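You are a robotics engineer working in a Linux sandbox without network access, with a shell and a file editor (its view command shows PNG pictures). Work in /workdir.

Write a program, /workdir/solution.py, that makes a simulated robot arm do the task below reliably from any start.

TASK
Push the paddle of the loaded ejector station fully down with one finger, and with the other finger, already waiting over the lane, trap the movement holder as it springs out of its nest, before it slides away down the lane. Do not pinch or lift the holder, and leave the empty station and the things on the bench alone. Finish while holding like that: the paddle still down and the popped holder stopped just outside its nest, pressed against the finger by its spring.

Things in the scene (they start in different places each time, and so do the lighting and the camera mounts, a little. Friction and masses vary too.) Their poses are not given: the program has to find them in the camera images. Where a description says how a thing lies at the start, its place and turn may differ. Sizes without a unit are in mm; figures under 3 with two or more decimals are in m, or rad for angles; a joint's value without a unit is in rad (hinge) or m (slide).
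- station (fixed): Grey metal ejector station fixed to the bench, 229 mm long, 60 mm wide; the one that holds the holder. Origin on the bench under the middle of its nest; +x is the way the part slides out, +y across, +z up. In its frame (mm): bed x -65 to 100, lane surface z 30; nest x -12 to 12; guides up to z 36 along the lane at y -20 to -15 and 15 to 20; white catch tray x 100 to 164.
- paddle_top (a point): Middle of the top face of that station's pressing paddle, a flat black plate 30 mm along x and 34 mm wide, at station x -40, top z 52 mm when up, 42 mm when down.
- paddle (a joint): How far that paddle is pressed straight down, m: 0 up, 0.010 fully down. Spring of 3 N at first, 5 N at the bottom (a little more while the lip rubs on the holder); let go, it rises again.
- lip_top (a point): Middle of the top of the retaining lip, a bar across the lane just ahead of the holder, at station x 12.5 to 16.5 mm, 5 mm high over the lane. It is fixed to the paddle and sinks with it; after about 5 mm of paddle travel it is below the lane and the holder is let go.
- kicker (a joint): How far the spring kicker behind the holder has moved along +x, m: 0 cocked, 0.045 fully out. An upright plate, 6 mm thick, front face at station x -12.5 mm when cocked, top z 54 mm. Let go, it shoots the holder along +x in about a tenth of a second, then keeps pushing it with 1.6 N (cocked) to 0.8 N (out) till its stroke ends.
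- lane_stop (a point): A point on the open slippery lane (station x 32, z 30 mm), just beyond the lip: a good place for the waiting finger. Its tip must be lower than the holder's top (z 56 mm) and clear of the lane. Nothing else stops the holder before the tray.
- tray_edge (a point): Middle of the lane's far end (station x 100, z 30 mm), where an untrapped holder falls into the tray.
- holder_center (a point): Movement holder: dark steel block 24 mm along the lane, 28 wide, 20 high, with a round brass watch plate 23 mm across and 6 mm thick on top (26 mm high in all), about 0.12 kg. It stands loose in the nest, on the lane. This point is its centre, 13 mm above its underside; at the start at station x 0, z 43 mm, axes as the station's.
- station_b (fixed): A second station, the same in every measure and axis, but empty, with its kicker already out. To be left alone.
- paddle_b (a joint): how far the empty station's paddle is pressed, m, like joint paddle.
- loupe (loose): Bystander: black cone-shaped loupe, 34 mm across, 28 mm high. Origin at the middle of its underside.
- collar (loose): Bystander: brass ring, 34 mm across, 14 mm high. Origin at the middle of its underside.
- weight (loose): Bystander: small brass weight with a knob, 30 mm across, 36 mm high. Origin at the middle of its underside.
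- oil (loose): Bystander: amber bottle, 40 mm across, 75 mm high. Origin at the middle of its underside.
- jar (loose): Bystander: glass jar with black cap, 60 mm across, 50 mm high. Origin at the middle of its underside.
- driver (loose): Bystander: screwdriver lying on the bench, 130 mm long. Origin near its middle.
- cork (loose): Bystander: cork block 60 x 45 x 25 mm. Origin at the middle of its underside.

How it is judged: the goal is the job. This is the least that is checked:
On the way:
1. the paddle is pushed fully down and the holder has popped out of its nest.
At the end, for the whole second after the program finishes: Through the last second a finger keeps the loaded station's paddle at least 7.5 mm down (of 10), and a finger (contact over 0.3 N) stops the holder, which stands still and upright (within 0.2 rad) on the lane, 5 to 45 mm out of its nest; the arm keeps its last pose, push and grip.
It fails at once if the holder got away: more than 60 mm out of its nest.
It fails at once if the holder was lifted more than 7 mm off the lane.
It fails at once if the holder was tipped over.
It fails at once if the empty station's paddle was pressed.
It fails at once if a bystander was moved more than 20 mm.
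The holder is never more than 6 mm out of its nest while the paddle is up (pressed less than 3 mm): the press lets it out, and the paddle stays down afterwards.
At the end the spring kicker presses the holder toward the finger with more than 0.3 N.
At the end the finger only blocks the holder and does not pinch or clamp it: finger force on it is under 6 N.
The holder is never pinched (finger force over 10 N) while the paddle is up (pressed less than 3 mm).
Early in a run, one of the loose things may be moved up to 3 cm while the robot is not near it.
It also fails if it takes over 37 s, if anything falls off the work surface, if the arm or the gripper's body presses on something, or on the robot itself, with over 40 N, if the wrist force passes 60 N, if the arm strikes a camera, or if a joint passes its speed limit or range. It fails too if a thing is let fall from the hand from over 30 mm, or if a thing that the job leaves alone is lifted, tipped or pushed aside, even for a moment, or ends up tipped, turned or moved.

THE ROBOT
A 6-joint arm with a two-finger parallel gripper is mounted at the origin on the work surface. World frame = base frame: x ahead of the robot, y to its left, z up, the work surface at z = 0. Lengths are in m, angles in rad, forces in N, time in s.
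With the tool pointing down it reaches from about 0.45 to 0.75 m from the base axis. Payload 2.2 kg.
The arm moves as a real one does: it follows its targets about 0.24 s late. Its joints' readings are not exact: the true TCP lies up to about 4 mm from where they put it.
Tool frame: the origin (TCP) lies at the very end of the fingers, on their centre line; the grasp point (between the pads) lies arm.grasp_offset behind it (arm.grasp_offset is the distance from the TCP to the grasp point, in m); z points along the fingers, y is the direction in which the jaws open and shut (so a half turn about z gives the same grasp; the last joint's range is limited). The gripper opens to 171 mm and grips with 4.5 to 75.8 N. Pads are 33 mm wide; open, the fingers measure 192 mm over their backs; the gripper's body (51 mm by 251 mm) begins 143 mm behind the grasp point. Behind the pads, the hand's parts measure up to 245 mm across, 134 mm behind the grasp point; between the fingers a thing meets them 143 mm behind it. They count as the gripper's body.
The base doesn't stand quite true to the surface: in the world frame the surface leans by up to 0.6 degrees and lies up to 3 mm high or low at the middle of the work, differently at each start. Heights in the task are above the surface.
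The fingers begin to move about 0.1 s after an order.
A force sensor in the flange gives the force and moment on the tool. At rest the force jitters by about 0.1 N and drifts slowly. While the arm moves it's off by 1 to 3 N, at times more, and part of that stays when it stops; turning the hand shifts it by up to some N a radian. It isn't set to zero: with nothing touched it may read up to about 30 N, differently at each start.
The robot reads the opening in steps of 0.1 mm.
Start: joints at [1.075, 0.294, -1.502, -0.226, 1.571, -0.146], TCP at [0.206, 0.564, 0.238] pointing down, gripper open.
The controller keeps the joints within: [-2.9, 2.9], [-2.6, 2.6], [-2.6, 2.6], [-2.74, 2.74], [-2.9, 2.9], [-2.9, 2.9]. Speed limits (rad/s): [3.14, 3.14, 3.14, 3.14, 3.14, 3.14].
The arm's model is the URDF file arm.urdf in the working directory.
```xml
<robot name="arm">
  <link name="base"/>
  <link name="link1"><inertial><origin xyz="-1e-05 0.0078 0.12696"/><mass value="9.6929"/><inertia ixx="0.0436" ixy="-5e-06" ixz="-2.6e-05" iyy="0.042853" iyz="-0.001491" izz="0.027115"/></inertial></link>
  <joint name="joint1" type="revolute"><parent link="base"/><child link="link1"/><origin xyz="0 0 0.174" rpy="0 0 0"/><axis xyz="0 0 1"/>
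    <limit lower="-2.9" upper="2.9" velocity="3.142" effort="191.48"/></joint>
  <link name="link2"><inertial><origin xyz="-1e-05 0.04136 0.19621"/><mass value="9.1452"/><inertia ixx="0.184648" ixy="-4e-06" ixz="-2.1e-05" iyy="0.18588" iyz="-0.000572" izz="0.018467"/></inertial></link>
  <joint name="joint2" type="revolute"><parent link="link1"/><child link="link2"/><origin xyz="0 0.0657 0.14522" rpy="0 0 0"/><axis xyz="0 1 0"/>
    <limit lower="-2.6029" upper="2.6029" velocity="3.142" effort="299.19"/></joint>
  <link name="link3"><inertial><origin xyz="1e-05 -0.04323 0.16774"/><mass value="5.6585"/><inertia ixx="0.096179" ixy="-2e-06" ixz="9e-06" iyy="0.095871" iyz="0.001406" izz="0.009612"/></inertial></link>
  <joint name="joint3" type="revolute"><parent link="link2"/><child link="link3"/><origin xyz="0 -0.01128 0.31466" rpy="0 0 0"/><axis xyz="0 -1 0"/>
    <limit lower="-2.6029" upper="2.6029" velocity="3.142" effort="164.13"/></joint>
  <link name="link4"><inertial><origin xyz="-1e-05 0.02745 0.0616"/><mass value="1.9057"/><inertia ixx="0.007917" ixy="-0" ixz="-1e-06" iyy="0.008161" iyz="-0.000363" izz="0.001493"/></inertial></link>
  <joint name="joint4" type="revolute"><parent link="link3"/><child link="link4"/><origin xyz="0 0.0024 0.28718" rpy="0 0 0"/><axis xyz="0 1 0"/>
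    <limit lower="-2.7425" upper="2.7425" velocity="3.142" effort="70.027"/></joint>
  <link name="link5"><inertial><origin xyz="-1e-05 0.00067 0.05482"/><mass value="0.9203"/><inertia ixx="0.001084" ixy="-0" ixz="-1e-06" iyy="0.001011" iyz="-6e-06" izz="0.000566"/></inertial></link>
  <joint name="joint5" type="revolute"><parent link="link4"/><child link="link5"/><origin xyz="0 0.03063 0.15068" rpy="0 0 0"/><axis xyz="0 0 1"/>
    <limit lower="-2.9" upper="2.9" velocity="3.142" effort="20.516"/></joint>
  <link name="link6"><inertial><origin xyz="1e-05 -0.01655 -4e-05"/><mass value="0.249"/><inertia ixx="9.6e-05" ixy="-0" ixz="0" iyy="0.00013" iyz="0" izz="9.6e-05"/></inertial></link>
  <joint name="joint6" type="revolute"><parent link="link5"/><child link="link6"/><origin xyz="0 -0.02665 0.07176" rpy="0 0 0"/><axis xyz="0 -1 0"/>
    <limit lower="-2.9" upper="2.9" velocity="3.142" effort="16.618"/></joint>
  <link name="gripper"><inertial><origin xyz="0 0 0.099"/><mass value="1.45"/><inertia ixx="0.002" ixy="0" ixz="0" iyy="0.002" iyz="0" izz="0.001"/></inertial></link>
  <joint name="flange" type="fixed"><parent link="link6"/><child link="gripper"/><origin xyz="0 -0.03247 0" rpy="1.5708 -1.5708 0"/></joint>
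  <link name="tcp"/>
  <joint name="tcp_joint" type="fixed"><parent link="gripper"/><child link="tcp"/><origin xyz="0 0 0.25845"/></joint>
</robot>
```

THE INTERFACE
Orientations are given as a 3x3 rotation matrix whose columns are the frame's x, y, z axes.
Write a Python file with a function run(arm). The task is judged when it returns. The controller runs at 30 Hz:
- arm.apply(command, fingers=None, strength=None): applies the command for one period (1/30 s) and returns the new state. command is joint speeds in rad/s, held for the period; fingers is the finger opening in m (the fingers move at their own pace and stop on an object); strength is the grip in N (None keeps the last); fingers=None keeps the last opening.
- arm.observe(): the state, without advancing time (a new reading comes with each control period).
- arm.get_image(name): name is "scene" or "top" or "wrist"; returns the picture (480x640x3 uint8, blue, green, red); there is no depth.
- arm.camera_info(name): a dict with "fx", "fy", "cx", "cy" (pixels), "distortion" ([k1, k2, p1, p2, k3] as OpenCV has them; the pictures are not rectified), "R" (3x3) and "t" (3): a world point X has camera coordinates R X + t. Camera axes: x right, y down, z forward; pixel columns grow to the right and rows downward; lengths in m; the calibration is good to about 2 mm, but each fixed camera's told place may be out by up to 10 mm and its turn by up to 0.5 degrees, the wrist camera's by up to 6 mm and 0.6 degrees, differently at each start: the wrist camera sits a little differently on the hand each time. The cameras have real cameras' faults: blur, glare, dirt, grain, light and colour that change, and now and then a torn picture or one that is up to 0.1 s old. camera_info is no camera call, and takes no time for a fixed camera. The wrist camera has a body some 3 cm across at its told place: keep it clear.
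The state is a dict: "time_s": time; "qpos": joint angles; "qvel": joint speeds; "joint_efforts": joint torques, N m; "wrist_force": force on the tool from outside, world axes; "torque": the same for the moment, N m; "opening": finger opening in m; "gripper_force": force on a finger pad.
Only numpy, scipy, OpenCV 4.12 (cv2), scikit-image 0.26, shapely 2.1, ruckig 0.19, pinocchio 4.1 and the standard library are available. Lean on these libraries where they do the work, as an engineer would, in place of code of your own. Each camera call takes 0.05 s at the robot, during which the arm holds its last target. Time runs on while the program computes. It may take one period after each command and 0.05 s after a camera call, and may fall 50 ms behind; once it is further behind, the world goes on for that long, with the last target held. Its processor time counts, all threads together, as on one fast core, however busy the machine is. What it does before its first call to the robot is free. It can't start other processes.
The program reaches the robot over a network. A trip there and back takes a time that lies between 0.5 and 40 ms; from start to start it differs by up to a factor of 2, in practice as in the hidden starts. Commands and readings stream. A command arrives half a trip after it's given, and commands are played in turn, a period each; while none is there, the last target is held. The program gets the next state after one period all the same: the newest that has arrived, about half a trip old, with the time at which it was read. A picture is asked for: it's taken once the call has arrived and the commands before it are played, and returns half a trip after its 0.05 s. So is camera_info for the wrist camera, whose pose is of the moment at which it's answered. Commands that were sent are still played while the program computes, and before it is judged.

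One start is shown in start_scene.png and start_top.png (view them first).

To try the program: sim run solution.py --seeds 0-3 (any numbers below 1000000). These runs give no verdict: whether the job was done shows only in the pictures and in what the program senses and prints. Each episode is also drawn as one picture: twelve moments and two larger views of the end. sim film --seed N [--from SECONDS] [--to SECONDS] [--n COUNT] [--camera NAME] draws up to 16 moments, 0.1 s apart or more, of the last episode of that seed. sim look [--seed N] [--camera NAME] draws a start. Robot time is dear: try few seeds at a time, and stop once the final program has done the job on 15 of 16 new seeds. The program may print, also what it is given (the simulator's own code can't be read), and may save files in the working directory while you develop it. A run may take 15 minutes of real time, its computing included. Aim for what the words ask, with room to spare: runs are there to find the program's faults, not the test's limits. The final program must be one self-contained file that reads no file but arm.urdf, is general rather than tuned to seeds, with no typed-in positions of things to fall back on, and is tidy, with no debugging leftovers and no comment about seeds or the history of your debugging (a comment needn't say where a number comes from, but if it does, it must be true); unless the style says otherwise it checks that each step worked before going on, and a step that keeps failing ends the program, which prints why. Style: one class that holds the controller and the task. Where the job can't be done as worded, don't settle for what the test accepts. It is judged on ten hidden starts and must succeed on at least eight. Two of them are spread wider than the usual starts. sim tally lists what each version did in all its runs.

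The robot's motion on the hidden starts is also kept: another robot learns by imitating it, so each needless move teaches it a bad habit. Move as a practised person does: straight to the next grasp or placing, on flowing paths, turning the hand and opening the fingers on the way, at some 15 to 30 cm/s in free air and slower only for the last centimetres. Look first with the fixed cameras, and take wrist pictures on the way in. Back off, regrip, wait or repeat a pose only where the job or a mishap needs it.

View /workdir/start_scene.png

View /workdir/start_top.png

```bash
cd /workdir; ls -la; cat arm.urdf | head -50; sim --help; nproc
```

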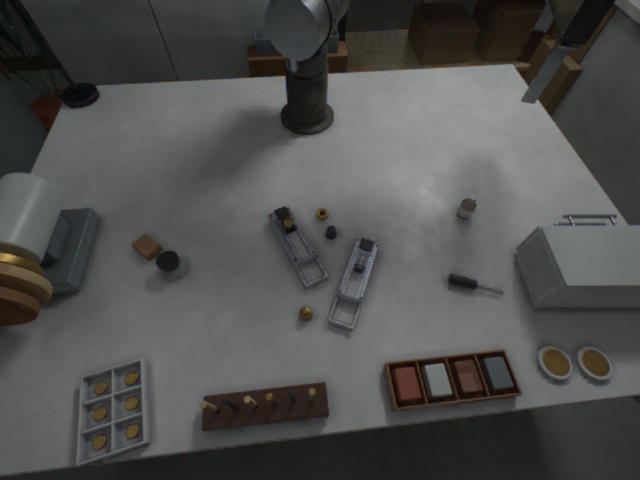

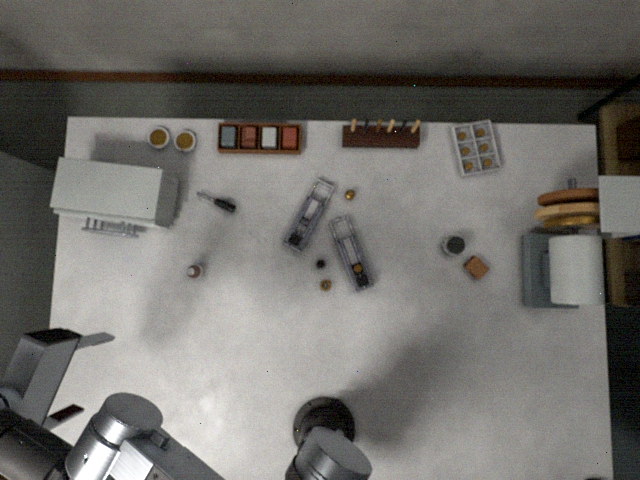

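```text
total 816
drwxr-xr-x  3 agent agent   4096 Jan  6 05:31 .
drwxr-xr-x 23 root  root    4096 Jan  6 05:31 ..
-rw-r--r--  1 agent agent   3069 Jan  1  1970 arm.urdf
drwxr-xr-x  2 agent agent   4096 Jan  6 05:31 pics
-rw-r--r--  1 agent agent 284230 Jan  1  1970 start_scene.png
-rw-r--r--  1 agent agent 531714 Jan  1  1970 start_top.png
<robot name="arm">
  <link name="base"/>
  <link name="link1"><inertial><origin xyz="-1e-05 0.0078 0.12696"/><mass value="9.6929"/><inertia ixx="0.0436" ixy="-5e-06" ixz="-2.6e-05" iyy="0.042853" iyz="-0.001491" izz="0.027115"/></inertial></link>
  <joint name="joint1" type="revolute"><parent link="base"/><child link="link1"/><origin xyz="0 0 0.174" rpy="0 0 0"/><axis xyz="0 0 1"/>
    <limit lower="-2.9" upper="2.9" velocity="3.142" effort="191.48"/></joint>
  <link name="link2"><inertial><origin xyz="-1e-05 0.04136 0.19621"/><mass value="9.1452"/><inertia ixx="0.184648" ixy="-4e-06" ixz="-2.1e-05" iyy="0.18588" iyz="-0.000572" izz="0.018467"/></inertial></link>
  <joint name="joint2" type="revolute"><parent link="link1"/><child link="link2"/><origin xyz="0 0.0657 0.14522" rpy="0 0 0"/><axis xyz="0 1 0"/>
    <limit lower="-2.6029" upper="2.6029" velocity="3.142" effort="299.19"/></joint>
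  <link name="link3"><inertial><origin xyz="1e-05 -0.04323 0.16774"/><mass value="5.6585"/><inertia ixx="0.096179" ixy="-2e-06" ixz="9e-06" iyy="0.095871" iyz="0.001406" izz="0.009612"/></inertial></link>
  <joint name="joint3" type="revolute"><parent link="link2"/><child link="link3"/><origin xyz="0 -0.01128 0.31466" rpy="0 0 0"/><axis xyz="0 -1 0"/>
    <limit lower="-2.6029" upper="2.6029" velocity="3.142" effort="164.13"/></joint>
  <link name="link4"><inertial><origin xyz="-1e-05 0.02745 0.0616"/><mass value="1.9057"/><inertia ixx="0.007917" ixy="-0" ixz="-1e-06" iyy="0.008161" iyz="-0.000363" izz="0.001493"/></inertial></link>
  <joint name="joint4" type="revolute"><parent link="link3"/><child link="link4"/><origin xyz="0 0.0024 0.28718" rpy="0 0 0"/><axis xyz="0 1 0"/>
    <limit lower="-2.7425" upper="2.7425" velocity="3.142" effort="70.027"/></joint>
  <link name="link5"><inertial><origin xyz="-1e-05 0.00067 0.05482"/><mass value="0.9203"/><inertia ixx="0.001084" ixy="-0" ixz="-1e-06" iyy="0.001011" iyz="-6e-06" izz="0.000566"/></inertial></link>
  <joint name="joint5" type="revolute"><parent link="link4"/><child link="link5"/><origin xyz="0 0.03063 0.15068" rpy="0 0 0"/><axis xyz="0 0 1"/>
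    <limit lower="-2.9" upper="2.9" velocity="3.142" effort="20.516"/></joint>
  <link name="link6"><inertial><origin xyz="1e-05 -0.01655 -4e-05"/><mass value="0.249"/><inertia ixx="9.6e-05" ixy="-0" ixz="0" iyy="0.00013" iyz="0" izz="9.6e-05"/></inertial></link>
  <joint name="joint6" type="revolute"><parent link="link5"/><child link="link6"/><origin xyz="0 -0.02665 0.07176" rpy="0 0 0"/><axis xyz="0 -1 0"/>
    <limit lower="-2.9" upper="2.9" velocity="3.142" effort="16.618"/></joint>
  <link name="gripper"><inertial><origin xyz="0 0 0.099"/><mass value="1.45"/><inertia ixx="0.002" ixy="0" ixz="0" iyy="0.002" iyz="0" izz="0.001"/></inertial></link>
  <joint name="flange" type="fixed"><parent link="link6"/><child link="gripper"/><origin xyz="0 -0.03247 0" rpy="1.5708 -1.5708 0"/></joint>
  <link name="tcp"/>
  <joint name="tcp_joint" type="fixed"><parent link="gripper"/><child link="tcp"/><origin xyz="0 0 0.25845"/></joint>
</robot>usage: sim [-h] {run,look,film,tally} ...

positional arguments:
  {run,look,film,tally}

options:
  -h, --help            show this help message and exit
4
```

```bash
cd /workdir; sim run --help; sim look --help; sim film --help; ls pics; for s in 0 1 2 3 4 5; do sim look --seed $s; done; sim look --seed 0 --camera wrist; ls pics; python -c "import cv2,pinocchio;print(cv2.__version__)"
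```

```text
usage: sim run [-h] [--seeds SEEDS] [--film] program

positional arguments:
  program

options:
  -h, --help     show this help message and exit
  --seeds SEEDS
  --film
usage: sim look [-h] [--seed SEED] [--camera CAMERA]

options:
  -h, --help       show this help message and exit
  --seed SEED
  --camera CAMERA
usage: sim film [-h] [--seed SEED] [--from START] [--to STOP] [--n N]
                [--camera CAMERA]

options:
  -h, --help       show this help message and exit
  --seed SEED
  --from START
  --to STOP
  --n N
  --camera CAMERA
picture: /workdir/pics/look_1.png
picture: /workdir/pics/look_2.png
picture: /workdir/pics/look_3.png
picture: /workdir/pics/look_4.png
picture: /workdir/pics/look_5.png
picture: /workdir/pics/look_6.png
picture: /workdir/pics/look_7.png
look_1.png
look_2.png
look_3.png
look_4.png
look_5.png
look_6.png
look_7.png
4.12.0
```

```bash
cd /workdir; python -c "
import cv2,numpy as np
ims=[cv2.imread(f'pics/look_{i}.png') for i in range(1,8)]
print([i.shape for i in ims])
"
```

View /workdir/pics/look_2.png

View /workdir/pics/look_7.png

```text
[(480, 640, 3), (480, 640, 3), (480, 640, 3), (480, 640, 3), (480, 640, 3), (480, 640, 3), (480, 640, 3)]
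```

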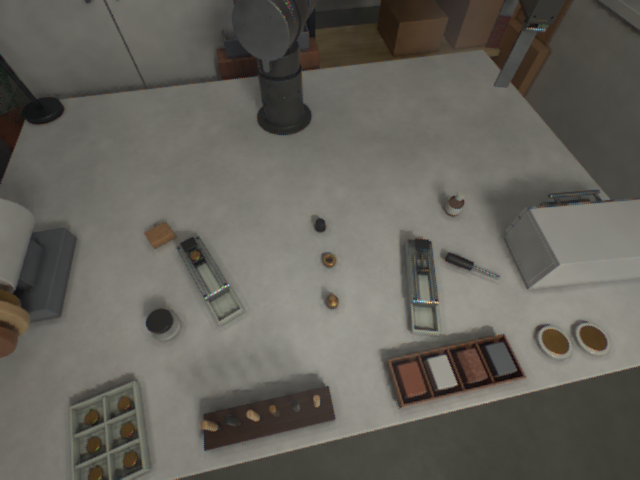

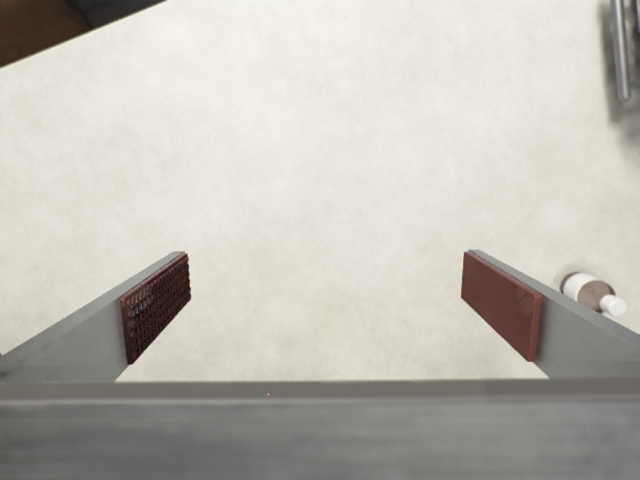

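```bash
cd /workdir; for s in 1 2 3 4 5 6 7 8; do sim look --seed $s --camera top; done; python -c "
import cv2,numpy as np
ims=[cv2.imread(f'pics/look_{i}.png')[90:350,120:520] for i in range(8,16)]
ims=[cv2.resize(i,None,fx=2,fy=2,interpolation=cv2.INTER_CUBIC) for i in ims]
cv2.imwrite('m.png',np.vstack([np.hstack(ims[i:i+2]) for i in range(0,8,2)]))
"
```

View /workdir/m.png

```text
picture: /workdir/pics/look_8.png
picture: /workdir/pics/look_9.png
picture: /workdir/pics/look_10.png
picture: /workdir/pics/look_11.png
picture: /workdir/pics/look_12.png
picture: /workdir/pics/look_13.png
picture: /workdir/pics/look_14.png
picture: /workdir/pics/look_15.png
```

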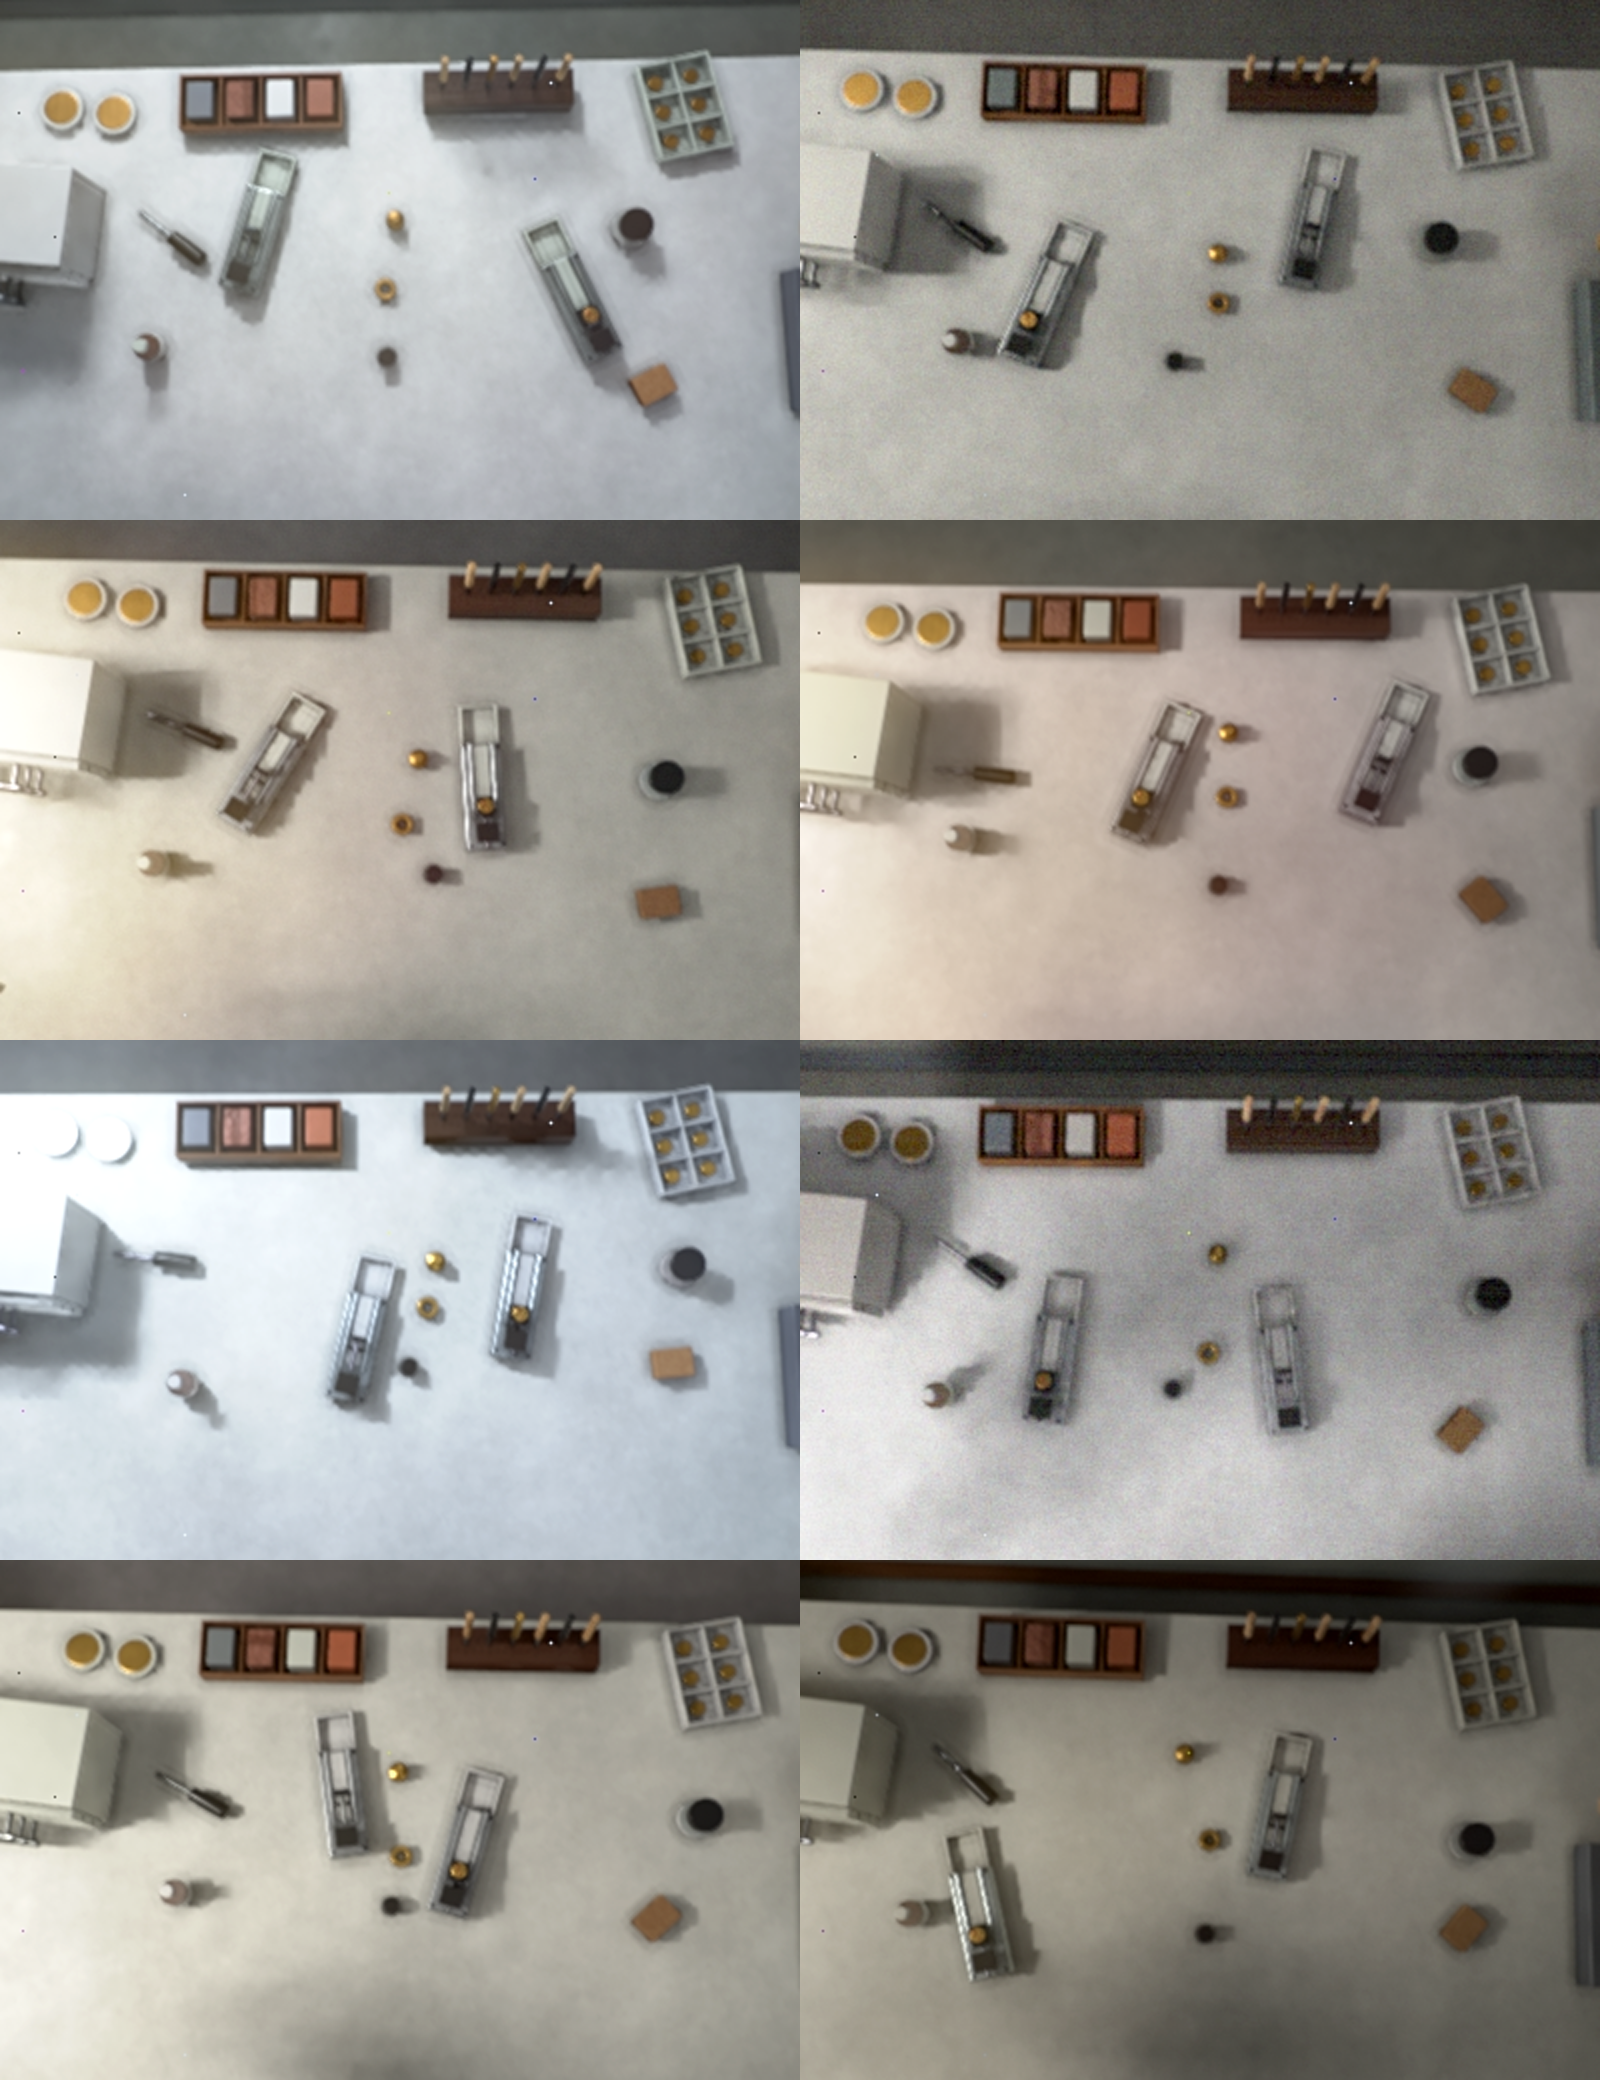

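```bash
cd /workdir; mkdir -p data; cat > probe0.py <<'E'
import pickle,time,os,numpy as np
def run(arm):
    d={}
    s=arm.observe(); d['s']=s
    for n in ('top','scene','wrist'):
        d[n]=arm.get_image(n); d[n+'_i']=arm.camera_info(n)
    print(s, arm.grasp_offset,{k:v for k,v in d.items() if k.endswith('_i')})
    pickle.dump(d,open('data/p0_%d.pkl'%len(os.listdir('data')),'wb'))
E
time sim run probe0.py --seeds 0-1; ls data; sim tally
```

```text
seed 0: ran (1.47 s)
  peaks (forces smoothed over 0.04 s; joint_speed as a share of its limit): {'wrist_N': 0.09, 'joint_speed': 0.0}
  printed:
    {'time_s': 0.0, 'qpos': array([ 1.07464499,  0.29433294, -1.50239179, -0.22033707,  1.57093916,
           -0.14632195]), 'qvel': array([-0.00150261, -0.00096427, -0.00214476, -0.00151873, -0.0042766 ,
           -0.00033556]), 'joint_efforts': array([-6.00688437e-02, -4.66742352e+01,  3.03497104e+01, -6.33273333e+00,
           -4.33179979e-02,  2.03520515e-03]), 'wrist_force': array([  5.10480175,   9.46513616, -15.83201225]), 'torque': array([ 0.23647992, -0.3007673 , -0.10205942]), 'gripper_force': 0.0, 'opening': 0.171465} 0.0115 {'top_i': {'fx': 387.2, 'fy': 387.2, 'cx': 323.5, 'cy': 238.7, 'distortion': array([0., 0., 0., 0., 0.]), 'R': array([[-0.01018295, -0.99994067, -0.00386793],
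           [-0.99406847,  0.01054186, -0.10824394],
           [ 0.10827829,  0.00274274, -0.99411684]]), 't': array([-0.00859643,  0.55793357,  1.14641606])}, 'scene_i': {'fx': 336.7111111111111, 'fy': 336.7111111111111, 'cx': 319.5, 'cy': 239.5, 'distortion': array([ 0.003 , -0.0001,  0.    ,  0.    ,  0.    ]), 'R': array([[ 0.1378597 ,  0.99037393,  0.01241736],
           [ 0.85372556, -0.11246353, -0.5084335 ],
           [-0.50214278,  0.08069351, -0.86101172]]), 't': array([-0.07473385, -0.42760988,  1.161537  ])}, 'wrist_i': {'fx': 391.39, 'fy': 390.83, 'cx': 319.61, 'cy': 235.37, 'distortion': array([-5.494e-02,  6.203e-02,  2.200e-04, -4.000e-05, -2.105e-02]), 'R': array([[ 9.39506687e-01, -3.42530550e-01,  8.86566896e-05],
           [-3.35635928e-01, -9.20544107e-01,  1.99867633e-01],
           [-6.83791580e-02, -1.87806734e-01, -9.79822903e-01]]), 't': array([0.00311463, 0.55942008, 0.60037787])}}
seed 1: ran (1.46 s)
  peaks (forces smoothed over 0.04 s; joint_speed as a share of its limit): {'wrist_N': 0.09, 'joint_speed': 0.0}
  printed:
    {'time_s': 0.0, 'qpos': array([ 1.0747222 ,  0.29434293, -1.51246168, -0.22038791,  1.57097927,
           -0.14629462]), 'qvel': array([-0.00333869,  0.00021452, -0.00173481, -0.00076093,  0.0012858 ,
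            0.00265576]), 'joint_efforts': array([-4.04712836e-01, -4.62785415e+01,  2.79314591e+01, -6.28475678e+00,
           -5.31227996e-02,  4.77314854e-03]), 'wrist_force': array([ 1.31384347, -9.27029254, -4.08916013]), 'torque': array([-0.09020268,  0.0428147 , -0.10375825]), 'gripper_force': 0.0, 'opening': 0.171465} 0.0115 {'top_i': {'fx': 387.2, 'fy': 387.2, 'cx': 323.5, 'cy': 238.7, 'distortion': array([0., 0., 0., 0., 0.]), 'R': array([[-0.01996642, -0.99978807, -0.00501593],
           [-0.99374284,  0.02039663, -0.10981412],
           [ 0.10989315,  0.00279195, -0.99393949]]), 't': array([0.01624902, 0.54872443, 1.16295365])}, 'scene_i': {'fx': 336.7111111111111, 'fy': 336.7111111111111, 'cx': 319.5, 'cy': 239.5, 'distortion': array([ 0.003 , -0.0001,  0.    ,  0.    ,  0.    ]), 'R': array([[ 0.20408204,  0.97893562,  0.00596335],
           [ 0.82679807, -0.16909735, -0.53648023],
           [-0.52417122,  0.11441647, -0.84389182]]), 't': array([-0.12063368, -0.42071678,  1.13825324])}, 'wrist_i': {'fx': 391.39, 'fy': 390.83, 'cx': 319.61, 'cy': 235.37, 'distortion': array([-5.494e-02,  6.203e-02,  2.200e-04, -4.000e-05, -2.105e-02]), 'R': array([[ 0.93952719, -0.34247138, -0.00141948],
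           [-0.33458436, -0.91875892,  0.20960761],
           [-0.07308876, -0.19645711, -0.97778455]]), 't': array([0.00404207, 0.55318865, 0.59999764])}}
2 run
p0_0.pkl
p0_1.pkl
version 1, probe0.py: 2 runs, on seeds 0-1; peak wrist force 0 N, highest fall 0 mm, largest shift of a thing to be left alone 0 mm
The program as it stands hasn't run.

real	0m2.189s
user	0m0.022s
sys	0m0.004s
```

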